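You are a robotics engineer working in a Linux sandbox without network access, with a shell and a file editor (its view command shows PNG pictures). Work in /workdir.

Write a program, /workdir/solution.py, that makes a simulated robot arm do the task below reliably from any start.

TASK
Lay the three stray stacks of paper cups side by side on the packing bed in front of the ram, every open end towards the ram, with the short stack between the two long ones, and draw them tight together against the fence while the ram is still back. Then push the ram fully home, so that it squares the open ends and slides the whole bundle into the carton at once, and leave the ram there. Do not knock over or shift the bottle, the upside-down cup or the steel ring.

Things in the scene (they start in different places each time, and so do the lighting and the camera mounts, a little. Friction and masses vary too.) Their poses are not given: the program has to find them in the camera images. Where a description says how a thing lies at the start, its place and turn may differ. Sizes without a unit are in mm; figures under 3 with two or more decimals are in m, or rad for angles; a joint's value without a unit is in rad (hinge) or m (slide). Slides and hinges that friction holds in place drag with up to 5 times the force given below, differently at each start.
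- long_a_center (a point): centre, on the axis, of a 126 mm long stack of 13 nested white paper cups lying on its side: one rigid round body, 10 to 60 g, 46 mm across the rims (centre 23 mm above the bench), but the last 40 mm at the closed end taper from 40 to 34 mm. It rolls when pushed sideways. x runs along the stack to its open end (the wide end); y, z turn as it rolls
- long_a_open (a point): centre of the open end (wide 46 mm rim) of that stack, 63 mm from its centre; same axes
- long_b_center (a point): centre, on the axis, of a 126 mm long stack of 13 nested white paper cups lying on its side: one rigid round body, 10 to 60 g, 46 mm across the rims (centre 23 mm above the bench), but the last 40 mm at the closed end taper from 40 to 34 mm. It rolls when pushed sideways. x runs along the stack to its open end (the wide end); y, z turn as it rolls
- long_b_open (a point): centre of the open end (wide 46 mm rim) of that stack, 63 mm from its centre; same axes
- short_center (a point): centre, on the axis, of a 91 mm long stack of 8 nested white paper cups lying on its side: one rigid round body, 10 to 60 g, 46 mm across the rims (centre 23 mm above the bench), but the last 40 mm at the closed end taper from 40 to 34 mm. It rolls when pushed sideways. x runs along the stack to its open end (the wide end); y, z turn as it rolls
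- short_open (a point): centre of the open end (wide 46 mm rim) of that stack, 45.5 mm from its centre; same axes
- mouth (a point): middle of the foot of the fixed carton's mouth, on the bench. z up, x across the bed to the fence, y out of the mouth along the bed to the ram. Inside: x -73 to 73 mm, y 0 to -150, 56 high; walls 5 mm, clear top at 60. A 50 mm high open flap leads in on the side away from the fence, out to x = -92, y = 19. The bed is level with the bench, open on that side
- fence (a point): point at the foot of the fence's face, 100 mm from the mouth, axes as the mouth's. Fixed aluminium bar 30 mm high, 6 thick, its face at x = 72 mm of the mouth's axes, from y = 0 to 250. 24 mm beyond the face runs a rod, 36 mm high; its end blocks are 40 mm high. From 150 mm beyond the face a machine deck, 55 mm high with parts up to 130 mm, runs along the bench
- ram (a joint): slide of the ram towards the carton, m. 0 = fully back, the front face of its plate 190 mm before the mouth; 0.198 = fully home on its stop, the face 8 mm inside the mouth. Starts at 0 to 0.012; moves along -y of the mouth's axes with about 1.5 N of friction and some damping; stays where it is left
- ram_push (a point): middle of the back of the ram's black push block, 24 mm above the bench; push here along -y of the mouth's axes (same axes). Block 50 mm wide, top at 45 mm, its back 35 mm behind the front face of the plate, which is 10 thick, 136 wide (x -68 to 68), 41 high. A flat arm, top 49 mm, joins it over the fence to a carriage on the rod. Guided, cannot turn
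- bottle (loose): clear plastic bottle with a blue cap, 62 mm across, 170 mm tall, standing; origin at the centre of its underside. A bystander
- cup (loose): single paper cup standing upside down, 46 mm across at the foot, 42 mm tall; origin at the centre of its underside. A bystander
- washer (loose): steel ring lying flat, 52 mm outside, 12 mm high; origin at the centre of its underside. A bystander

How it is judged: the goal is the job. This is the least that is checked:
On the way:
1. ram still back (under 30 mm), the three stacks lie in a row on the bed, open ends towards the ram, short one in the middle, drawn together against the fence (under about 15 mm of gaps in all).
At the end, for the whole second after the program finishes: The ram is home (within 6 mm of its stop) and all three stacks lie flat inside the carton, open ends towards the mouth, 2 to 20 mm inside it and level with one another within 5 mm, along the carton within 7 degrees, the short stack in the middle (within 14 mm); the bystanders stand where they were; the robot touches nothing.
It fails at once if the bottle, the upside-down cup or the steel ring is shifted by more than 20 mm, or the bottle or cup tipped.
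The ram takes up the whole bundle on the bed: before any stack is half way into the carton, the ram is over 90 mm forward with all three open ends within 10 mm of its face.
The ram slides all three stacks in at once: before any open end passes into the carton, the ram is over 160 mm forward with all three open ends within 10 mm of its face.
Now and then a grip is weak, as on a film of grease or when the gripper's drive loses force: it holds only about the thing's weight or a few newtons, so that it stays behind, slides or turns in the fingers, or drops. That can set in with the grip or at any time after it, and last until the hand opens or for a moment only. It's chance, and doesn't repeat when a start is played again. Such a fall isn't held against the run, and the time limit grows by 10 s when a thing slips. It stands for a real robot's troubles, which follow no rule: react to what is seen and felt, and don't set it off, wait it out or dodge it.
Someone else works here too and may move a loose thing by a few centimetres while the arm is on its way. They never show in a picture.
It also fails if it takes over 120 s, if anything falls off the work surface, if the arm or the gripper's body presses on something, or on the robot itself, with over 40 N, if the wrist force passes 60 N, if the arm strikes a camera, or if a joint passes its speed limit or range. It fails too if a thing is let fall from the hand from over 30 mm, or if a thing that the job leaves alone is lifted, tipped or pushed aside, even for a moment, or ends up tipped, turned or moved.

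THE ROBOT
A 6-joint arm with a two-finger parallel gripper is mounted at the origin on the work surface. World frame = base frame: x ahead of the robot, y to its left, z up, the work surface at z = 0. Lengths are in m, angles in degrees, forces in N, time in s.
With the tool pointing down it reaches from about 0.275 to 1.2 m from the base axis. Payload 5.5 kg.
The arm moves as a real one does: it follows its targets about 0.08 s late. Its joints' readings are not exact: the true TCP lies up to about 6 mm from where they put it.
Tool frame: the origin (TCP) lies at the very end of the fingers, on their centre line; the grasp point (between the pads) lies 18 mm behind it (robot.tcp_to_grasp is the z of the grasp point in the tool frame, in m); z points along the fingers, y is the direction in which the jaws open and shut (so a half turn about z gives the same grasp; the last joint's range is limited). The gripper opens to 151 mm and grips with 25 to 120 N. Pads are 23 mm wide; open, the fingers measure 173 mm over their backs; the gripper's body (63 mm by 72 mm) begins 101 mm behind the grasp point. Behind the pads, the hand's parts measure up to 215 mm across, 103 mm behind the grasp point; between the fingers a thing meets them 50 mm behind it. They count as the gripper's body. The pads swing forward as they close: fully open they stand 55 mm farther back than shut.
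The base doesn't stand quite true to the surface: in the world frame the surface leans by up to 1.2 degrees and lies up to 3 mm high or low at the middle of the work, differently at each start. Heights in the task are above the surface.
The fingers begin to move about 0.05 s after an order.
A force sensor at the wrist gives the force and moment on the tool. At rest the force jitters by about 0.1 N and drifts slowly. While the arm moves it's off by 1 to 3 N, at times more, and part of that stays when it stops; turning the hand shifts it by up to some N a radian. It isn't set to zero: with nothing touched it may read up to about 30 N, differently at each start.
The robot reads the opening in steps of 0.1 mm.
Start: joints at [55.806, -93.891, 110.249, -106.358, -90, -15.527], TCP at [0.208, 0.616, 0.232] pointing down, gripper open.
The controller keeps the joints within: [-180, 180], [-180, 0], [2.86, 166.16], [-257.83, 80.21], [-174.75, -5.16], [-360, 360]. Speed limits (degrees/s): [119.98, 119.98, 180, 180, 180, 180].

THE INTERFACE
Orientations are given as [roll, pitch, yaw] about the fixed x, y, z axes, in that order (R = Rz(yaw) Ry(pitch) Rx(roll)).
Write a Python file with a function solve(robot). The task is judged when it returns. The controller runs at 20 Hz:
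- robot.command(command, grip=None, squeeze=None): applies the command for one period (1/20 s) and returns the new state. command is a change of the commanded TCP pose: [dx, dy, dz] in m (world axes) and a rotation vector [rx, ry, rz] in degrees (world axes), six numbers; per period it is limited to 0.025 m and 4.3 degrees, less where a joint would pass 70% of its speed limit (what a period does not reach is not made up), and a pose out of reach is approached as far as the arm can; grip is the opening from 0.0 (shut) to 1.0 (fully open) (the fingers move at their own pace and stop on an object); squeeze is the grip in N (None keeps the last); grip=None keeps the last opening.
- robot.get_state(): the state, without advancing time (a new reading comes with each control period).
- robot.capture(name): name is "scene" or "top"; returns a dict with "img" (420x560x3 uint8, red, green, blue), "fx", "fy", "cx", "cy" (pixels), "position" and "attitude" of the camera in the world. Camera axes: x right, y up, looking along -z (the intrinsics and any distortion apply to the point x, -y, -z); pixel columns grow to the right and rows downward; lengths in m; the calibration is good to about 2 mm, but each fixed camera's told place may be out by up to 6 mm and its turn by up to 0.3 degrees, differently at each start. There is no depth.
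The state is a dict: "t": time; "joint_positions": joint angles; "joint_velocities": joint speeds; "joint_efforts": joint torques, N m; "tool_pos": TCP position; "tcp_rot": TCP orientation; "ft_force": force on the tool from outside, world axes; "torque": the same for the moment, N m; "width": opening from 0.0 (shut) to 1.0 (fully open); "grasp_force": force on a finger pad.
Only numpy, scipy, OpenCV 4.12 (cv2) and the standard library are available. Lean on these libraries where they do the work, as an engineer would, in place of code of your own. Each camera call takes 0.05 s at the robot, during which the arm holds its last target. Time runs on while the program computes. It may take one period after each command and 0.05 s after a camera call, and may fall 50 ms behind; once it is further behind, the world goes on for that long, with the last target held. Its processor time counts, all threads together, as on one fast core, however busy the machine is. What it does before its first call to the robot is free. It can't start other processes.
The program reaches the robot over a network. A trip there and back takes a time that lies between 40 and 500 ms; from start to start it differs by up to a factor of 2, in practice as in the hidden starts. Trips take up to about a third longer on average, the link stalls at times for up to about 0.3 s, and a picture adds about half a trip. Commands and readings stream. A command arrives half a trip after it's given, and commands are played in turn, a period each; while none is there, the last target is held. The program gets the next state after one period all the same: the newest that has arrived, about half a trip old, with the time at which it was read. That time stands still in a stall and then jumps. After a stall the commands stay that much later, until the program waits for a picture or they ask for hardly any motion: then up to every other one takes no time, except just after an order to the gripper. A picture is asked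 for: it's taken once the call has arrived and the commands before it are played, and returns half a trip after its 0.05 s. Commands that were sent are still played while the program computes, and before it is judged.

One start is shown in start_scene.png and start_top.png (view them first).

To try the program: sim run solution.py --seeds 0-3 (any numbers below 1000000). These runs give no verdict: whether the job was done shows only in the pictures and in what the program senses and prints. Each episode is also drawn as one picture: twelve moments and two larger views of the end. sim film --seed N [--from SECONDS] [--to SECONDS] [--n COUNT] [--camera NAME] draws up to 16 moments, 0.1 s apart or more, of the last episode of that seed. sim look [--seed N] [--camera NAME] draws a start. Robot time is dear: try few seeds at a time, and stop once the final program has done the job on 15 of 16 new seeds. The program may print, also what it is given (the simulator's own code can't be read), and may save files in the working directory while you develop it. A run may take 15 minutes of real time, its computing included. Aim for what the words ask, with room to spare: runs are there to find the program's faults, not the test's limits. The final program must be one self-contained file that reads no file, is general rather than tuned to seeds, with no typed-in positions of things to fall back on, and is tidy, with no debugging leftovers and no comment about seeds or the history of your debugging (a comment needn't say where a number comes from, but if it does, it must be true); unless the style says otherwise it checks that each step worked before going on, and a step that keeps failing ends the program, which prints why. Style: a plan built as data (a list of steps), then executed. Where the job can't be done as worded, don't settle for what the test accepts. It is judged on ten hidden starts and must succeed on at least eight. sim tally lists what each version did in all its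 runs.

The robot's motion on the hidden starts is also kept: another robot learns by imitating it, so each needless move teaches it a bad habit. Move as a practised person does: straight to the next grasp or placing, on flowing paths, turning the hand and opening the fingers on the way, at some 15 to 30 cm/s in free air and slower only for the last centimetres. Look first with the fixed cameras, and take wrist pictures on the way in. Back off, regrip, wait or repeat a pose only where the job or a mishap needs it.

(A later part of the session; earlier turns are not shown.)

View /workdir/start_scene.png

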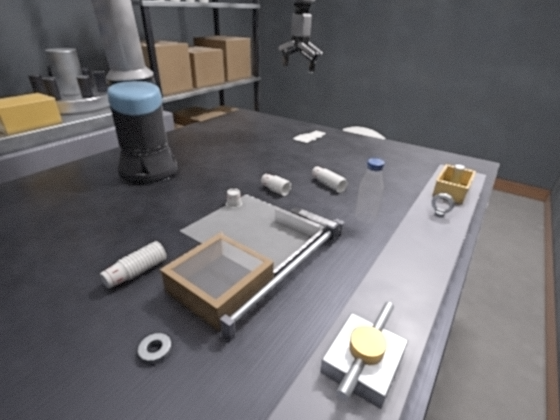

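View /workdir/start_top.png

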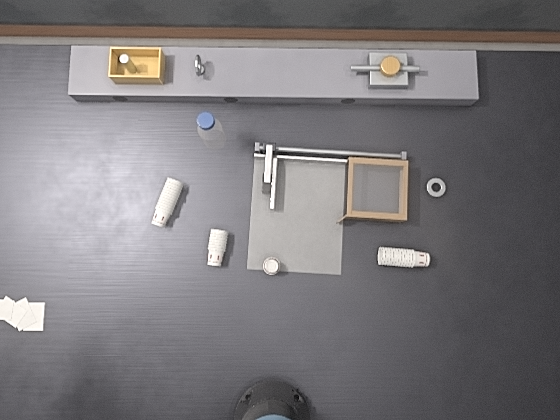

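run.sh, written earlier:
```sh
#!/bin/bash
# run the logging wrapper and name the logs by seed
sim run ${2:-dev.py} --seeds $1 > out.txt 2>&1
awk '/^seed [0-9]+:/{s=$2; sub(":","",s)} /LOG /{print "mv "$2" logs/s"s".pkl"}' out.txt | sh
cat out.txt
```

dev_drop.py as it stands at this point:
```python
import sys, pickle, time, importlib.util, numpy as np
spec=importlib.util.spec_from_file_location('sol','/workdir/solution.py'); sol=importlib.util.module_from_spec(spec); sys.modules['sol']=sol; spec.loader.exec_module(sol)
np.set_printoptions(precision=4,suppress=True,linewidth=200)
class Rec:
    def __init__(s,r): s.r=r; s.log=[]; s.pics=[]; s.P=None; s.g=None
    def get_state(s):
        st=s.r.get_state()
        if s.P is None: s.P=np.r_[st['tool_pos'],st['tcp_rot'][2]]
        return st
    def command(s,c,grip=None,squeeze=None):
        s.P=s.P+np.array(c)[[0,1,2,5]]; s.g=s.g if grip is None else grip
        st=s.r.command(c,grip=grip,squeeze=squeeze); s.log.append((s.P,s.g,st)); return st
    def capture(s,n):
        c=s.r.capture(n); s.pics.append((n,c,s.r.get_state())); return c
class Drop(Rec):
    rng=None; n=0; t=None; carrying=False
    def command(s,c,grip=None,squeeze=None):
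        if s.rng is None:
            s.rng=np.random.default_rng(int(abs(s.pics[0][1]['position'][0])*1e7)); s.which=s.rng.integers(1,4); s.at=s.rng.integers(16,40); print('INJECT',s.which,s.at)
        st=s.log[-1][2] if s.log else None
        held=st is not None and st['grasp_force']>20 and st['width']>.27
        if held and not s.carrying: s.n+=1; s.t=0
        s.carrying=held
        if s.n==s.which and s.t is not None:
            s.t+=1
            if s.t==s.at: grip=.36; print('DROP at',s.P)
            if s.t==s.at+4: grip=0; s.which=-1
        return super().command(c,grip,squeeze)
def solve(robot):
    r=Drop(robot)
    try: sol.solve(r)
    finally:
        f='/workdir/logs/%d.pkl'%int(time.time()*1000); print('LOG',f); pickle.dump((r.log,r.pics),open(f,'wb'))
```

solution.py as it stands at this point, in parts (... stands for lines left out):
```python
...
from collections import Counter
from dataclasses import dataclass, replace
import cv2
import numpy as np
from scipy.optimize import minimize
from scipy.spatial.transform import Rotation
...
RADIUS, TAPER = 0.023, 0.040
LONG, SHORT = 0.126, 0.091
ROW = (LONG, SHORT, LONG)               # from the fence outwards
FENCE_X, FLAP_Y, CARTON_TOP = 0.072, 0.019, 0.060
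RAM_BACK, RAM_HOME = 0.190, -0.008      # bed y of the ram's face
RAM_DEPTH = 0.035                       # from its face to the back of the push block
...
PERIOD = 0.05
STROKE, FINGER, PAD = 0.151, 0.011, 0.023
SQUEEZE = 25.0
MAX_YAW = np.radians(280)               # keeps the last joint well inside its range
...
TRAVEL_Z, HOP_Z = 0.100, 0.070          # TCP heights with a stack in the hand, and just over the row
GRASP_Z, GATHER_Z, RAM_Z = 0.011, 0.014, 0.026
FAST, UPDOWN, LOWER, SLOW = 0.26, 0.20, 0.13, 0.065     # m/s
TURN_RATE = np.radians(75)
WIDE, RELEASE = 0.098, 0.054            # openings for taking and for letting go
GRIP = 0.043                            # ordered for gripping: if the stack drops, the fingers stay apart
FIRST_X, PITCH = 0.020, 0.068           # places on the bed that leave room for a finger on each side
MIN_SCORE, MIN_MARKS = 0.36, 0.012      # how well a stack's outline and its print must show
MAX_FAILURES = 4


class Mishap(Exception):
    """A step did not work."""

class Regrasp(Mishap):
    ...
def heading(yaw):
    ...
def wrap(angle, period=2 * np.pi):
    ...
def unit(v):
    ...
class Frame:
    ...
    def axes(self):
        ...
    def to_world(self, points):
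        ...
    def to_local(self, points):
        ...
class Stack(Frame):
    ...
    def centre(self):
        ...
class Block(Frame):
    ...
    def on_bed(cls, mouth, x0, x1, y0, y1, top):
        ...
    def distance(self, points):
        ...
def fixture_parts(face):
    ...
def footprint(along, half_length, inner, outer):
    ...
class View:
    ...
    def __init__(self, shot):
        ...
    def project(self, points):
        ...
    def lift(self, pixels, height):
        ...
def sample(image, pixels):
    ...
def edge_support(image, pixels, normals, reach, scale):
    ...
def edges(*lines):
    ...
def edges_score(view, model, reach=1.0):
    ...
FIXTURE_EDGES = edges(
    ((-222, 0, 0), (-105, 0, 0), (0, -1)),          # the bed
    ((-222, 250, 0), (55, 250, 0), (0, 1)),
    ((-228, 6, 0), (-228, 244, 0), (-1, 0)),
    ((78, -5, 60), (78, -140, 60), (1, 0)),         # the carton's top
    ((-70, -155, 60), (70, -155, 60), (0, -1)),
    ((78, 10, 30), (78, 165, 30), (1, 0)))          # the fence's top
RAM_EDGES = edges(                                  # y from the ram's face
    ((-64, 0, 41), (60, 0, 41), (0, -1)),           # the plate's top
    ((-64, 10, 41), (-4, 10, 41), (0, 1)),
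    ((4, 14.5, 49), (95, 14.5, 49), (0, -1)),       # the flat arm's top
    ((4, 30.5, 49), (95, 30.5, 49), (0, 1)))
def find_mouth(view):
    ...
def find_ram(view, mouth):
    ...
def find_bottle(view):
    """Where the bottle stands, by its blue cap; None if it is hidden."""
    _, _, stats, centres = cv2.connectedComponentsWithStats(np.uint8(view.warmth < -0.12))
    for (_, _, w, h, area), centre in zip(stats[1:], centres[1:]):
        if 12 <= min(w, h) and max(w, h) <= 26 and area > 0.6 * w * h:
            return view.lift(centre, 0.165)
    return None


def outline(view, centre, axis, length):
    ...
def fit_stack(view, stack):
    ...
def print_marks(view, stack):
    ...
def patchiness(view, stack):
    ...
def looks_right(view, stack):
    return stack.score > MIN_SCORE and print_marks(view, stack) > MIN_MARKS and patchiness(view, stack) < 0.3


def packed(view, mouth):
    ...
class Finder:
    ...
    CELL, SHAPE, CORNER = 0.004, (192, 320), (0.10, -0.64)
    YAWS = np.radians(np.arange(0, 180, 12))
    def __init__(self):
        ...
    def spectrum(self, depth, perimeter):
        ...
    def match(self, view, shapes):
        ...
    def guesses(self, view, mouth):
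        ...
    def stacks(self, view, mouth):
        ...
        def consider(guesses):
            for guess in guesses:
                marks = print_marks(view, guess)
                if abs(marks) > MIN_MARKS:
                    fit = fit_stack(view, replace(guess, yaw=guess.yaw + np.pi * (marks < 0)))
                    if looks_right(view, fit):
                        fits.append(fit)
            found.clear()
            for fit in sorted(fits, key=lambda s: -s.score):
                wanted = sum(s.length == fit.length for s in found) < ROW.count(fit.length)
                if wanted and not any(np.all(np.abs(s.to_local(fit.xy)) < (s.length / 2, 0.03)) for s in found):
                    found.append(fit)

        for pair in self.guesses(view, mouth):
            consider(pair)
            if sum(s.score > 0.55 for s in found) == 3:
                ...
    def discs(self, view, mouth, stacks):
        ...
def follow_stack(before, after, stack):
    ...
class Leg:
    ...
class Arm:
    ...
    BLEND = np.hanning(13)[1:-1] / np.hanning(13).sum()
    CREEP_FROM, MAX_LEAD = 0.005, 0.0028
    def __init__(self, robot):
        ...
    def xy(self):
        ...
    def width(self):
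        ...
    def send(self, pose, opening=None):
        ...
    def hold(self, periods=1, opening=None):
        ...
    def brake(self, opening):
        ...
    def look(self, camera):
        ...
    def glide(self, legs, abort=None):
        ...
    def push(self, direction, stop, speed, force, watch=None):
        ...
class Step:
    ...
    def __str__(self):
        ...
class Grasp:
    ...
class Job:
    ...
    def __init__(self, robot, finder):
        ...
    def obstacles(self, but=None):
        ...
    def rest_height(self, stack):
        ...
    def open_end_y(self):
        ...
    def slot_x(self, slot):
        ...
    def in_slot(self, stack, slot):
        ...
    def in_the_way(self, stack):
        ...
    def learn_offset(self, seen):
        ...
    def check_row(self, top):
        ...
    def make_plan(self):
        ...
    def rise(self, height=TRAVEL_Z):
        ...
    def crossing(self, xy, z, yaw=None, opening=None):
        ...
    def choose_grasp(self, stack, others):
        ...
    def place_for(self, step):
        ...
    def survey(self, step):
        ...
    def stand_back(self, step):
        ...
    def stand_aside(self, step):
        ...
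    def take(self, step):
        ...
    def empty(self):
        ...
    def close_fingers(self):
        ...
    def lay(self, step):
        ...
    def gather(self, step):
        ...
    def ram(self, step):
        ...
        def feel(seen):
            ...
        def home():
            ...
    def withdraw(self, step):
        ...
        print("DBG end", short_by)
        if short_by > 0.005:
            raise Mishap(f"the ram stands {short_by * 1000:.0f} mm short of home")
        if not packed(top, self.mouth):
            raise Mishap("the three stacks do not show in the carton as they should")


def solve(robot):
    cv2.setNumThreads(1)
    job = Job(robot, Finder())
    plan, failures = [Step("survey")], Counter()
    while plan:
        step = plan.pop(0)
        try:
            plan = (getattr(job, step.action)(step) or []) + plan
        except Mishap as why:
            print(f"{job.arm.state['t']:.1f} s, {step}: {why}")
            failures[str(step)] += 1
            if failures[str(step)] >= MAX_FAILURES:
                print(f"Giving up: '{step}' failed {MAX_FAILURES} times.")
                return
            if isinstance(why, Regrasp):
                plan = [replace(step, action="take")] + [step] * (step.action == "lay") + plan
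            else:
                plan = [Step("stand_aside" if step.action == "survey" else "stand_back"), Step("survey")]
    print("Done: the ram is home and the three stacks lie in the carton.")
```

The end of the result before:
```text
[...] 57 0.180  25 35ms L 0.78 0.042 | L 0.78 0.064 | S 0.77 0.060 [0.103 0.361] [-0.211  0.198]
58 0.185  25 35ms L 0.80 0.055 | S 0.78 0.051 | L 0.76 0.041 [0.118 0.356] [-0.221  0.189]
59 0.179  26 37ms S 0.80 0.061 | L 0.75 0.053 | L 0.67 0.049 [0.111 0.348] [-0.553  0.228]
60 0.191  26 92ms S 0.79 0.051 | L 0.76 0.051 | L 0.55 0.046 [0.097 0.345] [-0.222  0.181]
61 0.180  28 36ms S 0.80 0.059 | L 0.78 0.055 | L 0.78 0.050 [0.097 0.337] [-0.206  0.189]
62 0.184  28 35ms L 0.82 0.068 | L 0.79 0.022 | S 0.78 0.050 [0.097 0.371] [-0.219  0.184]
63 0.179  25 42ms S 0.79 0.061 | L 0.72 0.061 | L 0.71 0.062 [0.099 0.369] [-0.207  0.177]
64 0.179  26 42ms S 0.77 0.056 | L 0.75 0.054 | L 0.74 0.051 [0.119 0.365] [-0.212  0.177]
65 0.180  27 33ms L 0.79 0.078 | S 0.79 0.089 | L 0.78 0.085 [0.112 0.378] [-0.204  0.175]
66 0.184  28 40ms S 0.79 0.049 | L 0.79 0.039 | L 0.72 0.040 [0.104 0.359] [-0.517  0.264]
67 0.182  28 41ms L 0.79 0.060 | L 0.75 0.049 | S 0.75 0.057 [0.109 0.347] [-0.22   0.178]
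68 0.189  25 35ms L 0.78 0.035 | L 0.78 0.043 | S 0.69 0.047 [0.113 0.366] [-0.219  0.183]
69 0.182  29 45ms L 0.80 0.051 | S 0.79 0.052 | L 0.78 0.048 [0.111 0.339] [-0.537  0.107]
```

```bash
cd /workdir; python3 - <<'E'
s=open('solution.py').read()
def rep(a,b):
    global s
    assert s.count(a)==1,(s.count(a),a); s=s.replace(a,b)
rep('''    return stack.score > MIN_SCORE and print_marks(view, stack) > MIN_MARKS and patchiness(view, stack) < 0.3
''','''    """The print must show, and a stack whose outline is doubtful must at least be evenly white."""
    return print_marks(view, stack) > MIN_MARKS and (
        stack.score > SURE_SCORE or (stack.score > MIN_SCORE and patchiness(view, stack) < 0.3))
''')
rep("MIN_SCORE, MIN_MARKS = 0.36, 0.012      # how well a stack's outline and its print must show","MIN_SCORE, SURE_SCORE = 0.40, 0.55      # how well a stack's outline fits the picture\nMIN_MARKS = 0.012                       # how red its print must be")
rep("s.score > 0.55","s.score > SURE_SCORE")
rep("view.warmth < -0.12","view.warmth < -0.09")
open('solution.py','w').write(s)
d=open('dev_drop.py').read()
d=d.replace("grip=0; s.which=-1","grip=43/151 if grip is None else grip; s.which=-1").replace("held=st is not None and st['grasp_force']>20 and st['width']>.27","held=st is not None and st['grasp_force']>.5 and st['width']>.27").replace("s.at+4","s.at+3").replace("grip=.36","grip=.33").replace("integers(16,40)","integers(14,36)")
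open('dev_drop.py','w').write(d)
d=open('dev.py').read()
# the wrapper shifts a stack with the hand, then hands the solution the pictures from before
open('dev_move.py','w').write(d.replace("def solve(robot):\n    r=Rec(robot)","""class Stale(Rec):
    old={}
    def capture(s,n):
        if n in s.old:
            c=s.old.pop(n); s.pics.append((n,c,s.r.get_state())); return c
        return super().capture(n)
def solve(robot):
    old={n:robot.capture(n) for n in ('top','scene')}; v=sol.View(old['top']); m=sol.find_mouth(v)
    rng=np.random.default_rng(int(abs(v.eye[0])*1e7)); a=sol.Arm(robot); home=a.pose.copy(); L=sol.Leg
    for st in sorted(sol.Finder().stacks(v,m),key=lambda s:-s.xy[1]):
        d=.03*sol.heading(rng.uniform(1.8,4.5)); t=rng.uniform(-.3,.3); y=np.pi/2+sol.wrap(st.yaw-np.pi/2,np.pi); p=st.to_world([.007,0]); print('MOVE',st.length,d,t)
        a.glide([L(a.xy,max(a.pose[2],.1),.25),L(p,.1,.4,y,.08),L(p,.012,.2)]); a.hold(8,.043)
        a.glide([L(p,.02,.1),L(p+d,.02,.1,y+t),L(p+d,.016,.1)]); a.hold(3,.06)
    a.glide([L(a.xy,.12,.25),L(np.array([.45,.1]),.2,.4),L(home[:2],home[2],.4,home[3])]); a.hold(12)
    r=Stale(robot); r.old=old"""))
E
./run.sh 12-17 dev_drop.py | grep -v "DBG row\|LOG\|drawn"; ./run.sh 11 dev_gather.py | grep -v "DBG row\|LOG\|drawn"; ./run.sh 18-19 dev_move.py | grep -v "LOG\|drawn"
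```

```text
seed 12: ran (57.21 s, 0.35 s of it while the program computed)
  peaks (forces smoothed over 0.04 s; joint_speed as a share of its limit): {'wrist_N': 17.51, 'joint_speed': 0.53}
  printed:
    DBG survey 0.18700000000000017 [(array([-0.0467,  0.4786]), 79, 0.091, np.float64(0.0), 0.8), (array([-0.1843,  0.3089]), 7, 0.126, np.float64(0.0), 0.8), (array([-0.2041, -0.1444]), 97, 0.126, np.float64(0.0), 0.72)]
    INJECT 3 35
    DBG follow [0.0001 0.0001] 0.99806046 0.007 0.098
    DBG follow [0.     0.0002] 0.99880695 0.007 0.098
    DBG follow [0.0001 0.0001] 0.996898 0.007 0.098
    DROP at [ 0.4607 -0.0537  0.0943 86.5786]
    23.0 s, lay stack 3: the stack slipped from the fingers
    DBG survey 0.18650000000000017 [(array([-0.1085,  0.0802]), 89, 0.126, np.float64(0.0), 0.62), (array([-0.0471,  0.1212]), 91, 0.091, np.float64(0.0), 0.62), (array([0.0204, 0.1088]), 91, 0.126, np.float64(0.0), 0.62)]
    32.3 s, gather: the hand met no stop where one was expected
    DBG survey 0.18650000000000017 [(array([0.0025, 0.1193]), 98, 0.091, np.float64(0.0), 0.62), (array([-0.0747,  0.0651]), 31, 0.126, np.float64(0.0), 0.6), (array([0.054 , 0.1083]), 86, 0.126, np.float64(0.0), 0.58)]
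    DBG follow [ 0.     -0.0001] 0.9795961 0.023 0.064
    38.3 s, take a stack that is in the way: stack 1 does not lie in its place on the bed
    DBG survey 0.18650000000000017 [(array([0.0024, 0.1194]), 100, 0.091, np.float64(0.0), 0.62), (array([-0.075 ,  0.0654]), 31, 0.126, np.float64(0.0), 0.6), (array([0.054 , 0.1083]), 86, 0.126, np.float64(0.0), 0.58)]
    DBG follow [ 0.0001 -0.0001] 0.9784032 0.023 0.064
    44.2 s, take a stack that is in the way: stack 1 does not lie in its place on the bed
    DBG survey 0.18650000000000017 [(array([0.0024, 0.1194]), 100, 0.091, np.float64(0.0), 0.63), (array([-0.0751,  0.0658]), 32, 0.126, np.float64(0.0), 0.6), (array([0.054 , 0.1083]), 86, 0.126, np.float64(0.0), 0.58)]
    DBG follow [ 0.     -0.0001] 0.9845913 0.015 0.064
    50.1 s, take a stack that is in the way: stack 1 does not lie in its place on the bed
    DBG survey 0.18650000000000017 [(array([0.0023, 0.1194]), 100, 0.091, np.float64(0.0), 0.62), (array([-0.0751,  0.0659]), 32, 0.126, np.float64(0.0), 0.59), (array([0.054 , 0.1083]), 86, 0.126, np.float64(0.0), 0.58)]
    DBG follow [ 0.     -0.0001] 0.9843759 0.015 0.064
    55.7 s, take a stack that is in the way: stack 1 does not lie in its place on the bed
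    Giving up: 'take a stack that is in the way' failed 4 times.
seed 13: ran (47.72 s, 0.26 s of it while the program computed)
  peaks (forces smoothed over 0.04 s; joint_speed as a share of its limit): {'wrist_N': 26.22, 'joint_speed': 0.54}
  printed:
    DBG survey 0.18650000000000017 [(array([-0.2053, -0.1349]), 70, 0.091, np.float64(0.0), 0.78), (array([-0.1938,  0.3393]), -18, 0.126, np.float64(0.0), 0.7), (array([-0.045 ,  0.4873]), 154, 0.126, np.float64(0.0), 0.57)]
    INJECT 1 21
    DBG follow [ 0.0001 -0.    ] 0.9891182 0.007 0.098
    DROP at [  0.5011   0.1483   0.1    182.7156]
    7.2 s, lay stack 1: the stack slipped from the fingers
    DBG survey 0.18650000000000017 [(array([-0.2053, -0.1349]), 70, 0.091, np.float64(0.0), 0.78), (array([-0.1318,  0.2285]), 8, 0.126, np.float64(0.0), 0.61), (array([-0.0451,  0.4873]), 154, 0.126, np.float64(0.0), 0.58)]
    DBG follow [ 0.0001 -0.    ] 0.99400413 0.007 0.098
    DBG follow [ 0.0003 -0.    ] 0.9931831 0.007 0.098
    DBG follow [-0.0002  0.0004] 0.99201095 0.007 0.098
    DBG gather 0.0014139097152927327 0.001298279335401123
    DBG ram [np.float64(0.01911561333402102)] 0.00215191372838211
    DBG end -0.0014999999999999979
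    Done: the ram is home and the three stacks lie in the carton.
seed 14: ran (44.5 s, 0.25 s of it while the program computed)
  peaks (forces smoothed over 0.04 s; joint_speed as a share of its limit): {'wrist_N': 31.63, 'joint_speed': 0.58}
  printed:
    DBG survey 0.17850000000000016 [(array([-0.1706,  0.3224]), 90, 0.091, np.float64(0.0), 0.8), (array([-0.1848, -0.1156]), -4, 0.126, np.float64(0.0), 0.79), (array([-0.0619,  0.4677]), 135, 0.126, np.float64(0.0), 0.79)]
    INJECT 3 24
    DBG follow [-0.0001  0.0001] 0.9984766 0.007 0.098
    DBG follow [-0. -0.] 0.9991043 0.007 0.098
    DBG follow [0. 0.] 0.99839175 0.007 0.098
    DROP at [  0.4368  -0.0985   0.1    214.8273]
    22.1 s, lay stack 3: the stack slipped from the fingers
    DBG survey 0.17850000000000016 [(array([-0.05 ,  0.116]), 92, 0.091, np.float64(0.0), 0.64), (array([0.0181, 0.0961]), 91, 0.126, np.float64(0.0), 0.6), (array([-0.1988,  0.0684]), 24, 0.126, np.float64(0.0), 0.44)]
    DBG follow [-0.0014  0.0043] 0.9670799 0.007 0.098
    DBG gather 0.0019922558579013455 1.10279608391006e-05
    DBG ram [np.float64(0.027217466925638974)] 0.0005209450841182073
    DBG end -0.0009999999999999974
    Done: the ram is home and the three stacks lie in the carton.
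seed 15: ran (50.01 s, 0.18 s of it while the program computed)
  peaks (forces smoothed over 0.04 s; joint_speed as a share of its limit): {'wrist_N': 7.27, 'joint_speed': 0.59}
  printed:
    DBG survey 0.18650000000000017 [(array([-0.176 ,  0.3058]), 162, 0.126, np.float64(0.0), 0.74), (array([-0.0639,  0.4857]), 56, 0.126, np.float64(0.0), 0.74), (array([-0.1853, -0.1033]), 171, 0.091, np.float64(0.0), 0.72)]
    INJECT 3 26
    DBG follow [-0. -0.] 0.9985335 0.007 0.098
    DBG follow [-0.0001  0.    ] 0.99019265 0.007 0.098
    DBG follow [ 0.0003 -0.0002] 0.9919173 0.007 0.098
    DROP at [  0.477    0.0308   0.1    114.6326]
    23.6 s, lay stack 3: the stack slipped from the fingers
    DBG survey 0.18650000000000017 [(array([-0.1193,  0.1255]), 112, 0.126, np.float64(0.0), 0.61), (array([-0.0484,  0.1243]), 90, 0.091, np.float64(0.0), 0.6), (array([0.018 , 0.1053]), 91, 0.126, np.float64(0.0), 0.58)]
    DBG follow [-0.0002 -0.0002] 0.9860703 0.015 0.064
    29.6 s, take stack 3: stack 1 does not lie in its place on the bed
    DBG survey 0.18650000000000017 [(array([-0.1194,  0.1254]), 112, 0.126, np.float64(0.0), 0.6), (array([-0.0484,  0.1244]), 90, 0.091, np.float64(0.0), 0.6), (array([0.0179, 0.1053]), 91, 0.126, np.float64(0.0), 0.58)]
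    DBG follow [-0.     -0.0003] 0.98218393 0.015 0.064
    35.9 s, take stack 3: stack 1 does not lie in its place on the bed
    DBG survey 0.18650000000000017 [(array([-0.1194,  0.1252]), 113, 0.126, np.float64(0.0), 0.6), (array([-0.0484,  0.1243]), 90, 0.091, np.float64(0.0), 0.6), (array([0.0179, 0.1053]), 91, 0.126, np.float64(0.0), 0.58)]
    DBG follow [-0.0001 -0.0002] 0.9846831 0.015 0.064
    42.2 s, take stack 3: stack 1 does not lie in its place on the bed
    DBG survey 0.18650000000000017 [(array([-0.0484,  0.1244]), 90, 0.091, np.float64(0.0), 0.6), (array([-0.1195,  0.1251]), 113, 0.126, np.float64(0.0), 0.6), (array([0.0179, 0.1053]), 91, 0.126, np.float64(0.0), 0.58)]
    DBG follow [-0.0001 -0.0002] 0.9836488 0.015 0.064
    48.4 s, take stack 3: stack 1 does not lie in its place on the bed
    Giving up: 'take stack 3' failed 4 times.
seed 16: ran (22.33 s, 0.17 s of it while the program computed)
  peaks (forces smoothed over 0.04 s; joint_speed as a share of its limit): {'wrist_N': 20.37, 'joint_speed': 0.43}
  printed:
    DBG survey 0.18350000000000016 [(array([-0.0794,  0.4772]), -169, 0.091, np.float64(0.0), 0.83), (array([-0.173 ,  0.3022]), 163, 0.126, np.float64(0.0), 0.8), (array([-0.2027, -0.1192]), 130, 0.126, np.float64(0.0), 0.77)]
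    INJECT 2 35
    DBG follow [-0.0001 -0.0002] 0.99903524 0.007 0.098
    DBG follow [-0.0001 -0.0002] 0.9990747 0.007 0.098
    DROP at [   0.5837    0.1257    0.1    -245.5336]
    15.1 s, lay stack 2: the stack slipped from the fingers
    DBG survey 0.18350000000000016 [(array([-0.2026, -0.1193]), 130, 0.126, np.float64(0.0), 0.77), (array([-0.1713,  0.1747]), 100, 0.091, np.float64(0.0), 0.56), (array([0.0173, 0.0926]), 91, 0.126, np.float64(0.0), 0.56)]
    17.4 s, take stack 2: there is no room for the fingers beside the stack
    DBG survey 0.18350000000000016 [(array([-0.2026, -0.1192]), 130, 0.126, np.float64(0.0), 0.77), (array([-0.1712,  0.1747]), 100, 0.091, np.float64(0.0), 0.57), (array([0.0173, 0.0926]), 91, 0.126, np.float64(0.0), 0.56)]
    18.6 s, take stack 2: there is no room for the fingers beside the stack
    DBG survey 0.18350000000000016 [(array([-0.2026, -0.1193]), 130, 0.126, np.float64(0.0), 0.77), (array([-0.1712,  0.1747]), 100, 0.091, np.float64(0.0), 0.56), (array([0.0173, 0.0926]), 91, 0.126, np.float64(0.0), 0.56)]
    19.7 s, take stack 2: there is no room for the fingers beside the stack
    DBG survey 0.18350000000000016 [(array([-0.2026, -0.1193]), 130, 0.126, np.float64(0.0), 0.77), (array([-0.1712,  0.1747]), 100, 0.091, np.float64(0.0), 0.57), (array([0.0173, 0.0926]), 91, 0.126, np.float64(0.0), 0.56)]
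    20.9 s, take stack 2: there is no room for the fingers beside the stack
    Giving up: 'take stack 2' failed 4 times.
seed 17: ran (68.03 s, 0.66 s of it while the program computed)
  peaks (forces smoothed over 0.04 s; joint_speed as a share of its limit): {'wrist_N': 26.2, 'joint_speed': 0.55}
  printed:
    DBG survey 0.17850000000000016 [(array([-0.2038, -0.0991]), 112, 0.126, np.float64(0.0), 0.79), (array([-0.1879,  0.3148]), 111, 0.126, np.float64(0.0), 0.77), (array([-0.0514,  0.4462]), -10, 0.091, np.float64(0.0), 0.77)]
    INJECT 1 34
    DBG follow [0.     0.0003] 0.95216364 0.007 0.098
    DROP at [ 0.5947 -0.0978  0.0999 92.3457]
    8.0 s, lay stack 1: the stack slipped from the fingers
    DBG survey 0.17850000000000016 [(array([-0.2036, -0.0993]), 112, 0.126, np.float64(0.0), 0.78), (array([-0.0514,  0.4461]), -10, 0.091, np.float64(0.0), 0.78), (array([0.0478, 0.1019]), 92, 0.126, np.float64(0.0), 0.66)]
    DBG follow [0.0001 0.0003] 0.99573827 0.007 0.098
    DBG follow [-0.0002 -0.    ] 0.97866166 0.007 0.098
    23.4 s, take stack 3: stack 2 does not lie in its place on the bed
    DBG survey 0.17850000000000016 [(array([-0.2043, -0.0996]), 112, 0.126, np.float64(0.0), 0.79), (array([0.0477, 0.1019]), 92, 0.126, np.float64(0.0), 0.66), (array([-0.0248,  0.1345]), 81, 0.091, np.float64(0.0), 0.46)]
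    DBG follow [0.0003 0.0001] 0.9799308 0.007 0.056
    29.9 s, take stack 2: stack 1 does not lie in its place on the bed
    DBG survey 0.17850000000000016 [(array([-0.2042, -0.0997]), 112, 0.126, np.float64(0.0), 0.78), (array([0.0477, 0.1019]), 92, 0.126, np.float64(0.0), 0.66), (array([-0.0308,  0.1326]), 81, 0.091, np.float64(0.0), 0.43)]
    DBG follow [0. 0.] 0.98657376 0.007 0.064
    36.1 s, take stack 2: stack 1 does not lie in its place on the bed
    DBG survey 0.17850000000000016 [(array([-0.2042, -0.0997]), 112, 0.126, np.float64(0.0), 0.78), (array([0.0477, 0.1019]), 92, 0.126, np.float64(0.0), 0.66), (array([-0.0338,  0.1321]), 82, 0.091, np.float64(0.0), 0.41)]
    DBG follow [0. 0.] 0.9853865 0.007 0.064
    42.4 s, take stack 2: stack 1 does not lie in its place on the bed
    DBG survey 0.17850000000000016 [(array([-0.2042, -0.0997]), 112, 0.126, np.float64(0.0), 0.78), (array([0.0477, 0.1019]), 92, 0.126, np.float64(0.0), 0.66), (array([-0.0359,  0.1315]), 83, 0.091, np.float64(0.0), 0.44)]
    DBG follow [-0.0002  0.    ] 0.97356695 0.007 0.098
    DBG gather 0.008549011650880511 0.01
    DBG ram [np.float64(0.027126524249826634)] 0.0027682286798006717
    DBG end -0.000499999999999997
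    Done: the ram is home and the three stacks lie in the carton.
6 run
seed 11: ran (46.13 s, 0.07 s of it while the program computed)
  peaks (forces smoothed over 0.04 s; joint_speed as a share of its limit): {'wrist_N': 30.1, 'joint_speed': 0.33}
  printed:
    DBG survey 0.18400000000000016 [(array([-0.0442,  0.468 ]), 150, 0.091, np.float64(0.0), 0.8), (array([-0.1917,  0.3367]), 91, 0.126, np.float64(0.0), 0.79), (array([-0.1815, -0.143 ]), 10, 0.126, np.float64(0.0), 0.73)]
    DBG follow [ 0.0002 -0.0003] 0.987953 0.007 0.098
    DBG follow [ 0.0004 -0.0001] 0.98265475 0.007 0.098
    13.3 s, lay stack 2: the stack stayed behind
    DBG follow [-0.0045 -0.0058] 0.9576288 0.007 0.098
    DBG follow [-0.0001  0.    ] 0.9829962 0.007 0.098
    DBG gather -0.0013657454200298458 0.0036367489222647303
    31.0 s, gather: injected
    DBG survey 0.18400000000000016 [(array([-0.0455,  0.0942]), 90, 0.126, np.float64(0.0), 0.56), (array([0.0012, 0.1163]), 91, 0.091, np.float64(0.0), 0.52), (array([0.0524, 0.1021]), 84, 0.126, np.float64(0.0), 0.46)]
    DBG gather -0.0013350212563354516 0.0036367489222647303
    DBG ram [np.float64(0.018694034422177336)] 0.0018354261727982768
    DBG end -0.000499999999999997
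    Done: the ram is home and the three stacks lie in the carton.
1 run
seed 18: ran (55.22 s, 0.18 s of it while the program computed)
  peaks (forces smoothed over 0.04 s; joint_speed as a share of its limit): {'wrist_N': 25.31, 'joint_speed': 0.61}
  printed:
    MOVE 0.091 [-0.0241 -0.0178] -0.12160824142437227
    MOVE 0.126 [-0.0298  0.0033] 0.2777716537853991
    MOVE 0.126 [-0.01   -0.0283] -0.2910718893681947
    DBG survey 0.18300000000000016 [(array([-0.0646,  0.45  ]), -11, 0.091, np.float64(0.0), 0.78), (array([-0.1595,  0.3215]), 139, 0.126, np.float64(0.0), 0.78), (array([-0.1716, -0.1068]), 106, 0.126, np.float64(0.0), 0.76)]
    DBG follow [-0.0386  0.0558] 0.4505933 0.007 0.098
    18.2 s, take stack 1: the stack no longer lies as it was seen
    DBG survey 0.18300000000000016 [(array([-0.0858,  0.4349]), -18, 0.091, np.float64(0.0), 0.79), (array([-0.1877,  0.3273]), 156, 0.126, np.float64(0.0), 0.78), (array([-0.1806, -0.1351]), 89, 0.126, np.float64(0.0), 0.76)]
    DBG follow [ 0.0005 -0.0003] 0.9755122 0.007 0.098
    DBG follow [0.0004 0.0002] 0.98812246 0.007 0.098
    DBG row 0 [0.02  0.099] [0.0194 0.1015] -0.004737733356374285 0.6133877 [0. 0.]
    DBG follow [ 0.0001 -0.0001] 0.9574896 0.007 0.098
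    DBG row 0 [0.0194 0.1015] [0.0192 0.1015] 0.0012190562039897657 0.6122835 [-0.0003  0.0025]
    DBG row 1 [-0.0486  0.1165] [-0.049   0.1217] -0.004974616267345411 0.60405195 [-0.0003  0.0025]
    DBG gather 0.0002470627553679827 0.0001492085365402963
    DBG ram [np.float64(0.018461139939493512)] 0.00199096509726554
    DBG end 0.0005000000000000039
    Done: the ram is home and the three stacks lie in the carton.
seed 19: ran (56.14 s, 0.15 s of it while the program computed)
  peaks (forces smoothed over 0.04 s; joint_speed as a share of its limit): {'wrist_N': 25.91, 'joint_speed': 0.48}
  printed:
    MOVE 0.091 [-0.0192 -0.023 ] 0.09052623278066274
    MOVE 0.126 [-0.0139 -0.0266] -0.14330910596580906
    MOVE 0.126 [-0.0285 -0.0094] -0.12891013927410783
    DBG survey 0.18100000000000016 [(array([-0.0703,  0.4823]), 114, 0.091, np.float64(0.0), 0.78), (array([-0.1854,  0.3283]), 97, 0.126, np.float64(0.0), 0.78), (array([-0.1909, -0.1228]), 76, 0.126, np.float64(0.0), 0.75)]
    DBG follow [-0.04    0.0038] 0.767209 0.007 0.098
    17.9 s, take stack 1: the stack no longer lies as it was seen
    DBG survey 0.18100000000000016 [(array([-0.0839,  0.4596]), 120, 0.091, np.float64(0.0), 0.8), (array([-0.2173, -0.1329]), 68, 0.126, np.float64(0.0), 0.76), (array([-0.1977,  0.3006]), 89, 0.126, np.float64(0.0), 0.76)]
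    DBG follow [0.0004 0.0003] 0.99104434 0.007 0.098
    DBG follow [ 0.0003 -0.    ] 0.9949617 0.007 0.098
    DBG row 0 [0.02  0.098] [0.0231 0.1   ] -0.0017612562897890705 0.66961485 [0. 0.]
    DBG follow [0.0001 0.    ] 0.9918885 0.007 0.098
    DBG row 0 [0.0231 0.1   ] [0.0227 0.1001] 0.010180734844455586 0.6674335 [ 0.0029 -0.0002]
    DBG row 1 [-0.0449  0.1155] [-0.0456  0.1157] 0.008475012419919103 0.64111143 [ 0.0029 -0.0002]
    DBG gather 0.0016825505447885386 0.0008163831800894238
    DBG ram [np.float64(0.02628697051793093)] 0.00269776503933547
    DBG end 3.469446951953614e-18
    Done: the ram is home and the three stacks lie in the carton.
2 run
```

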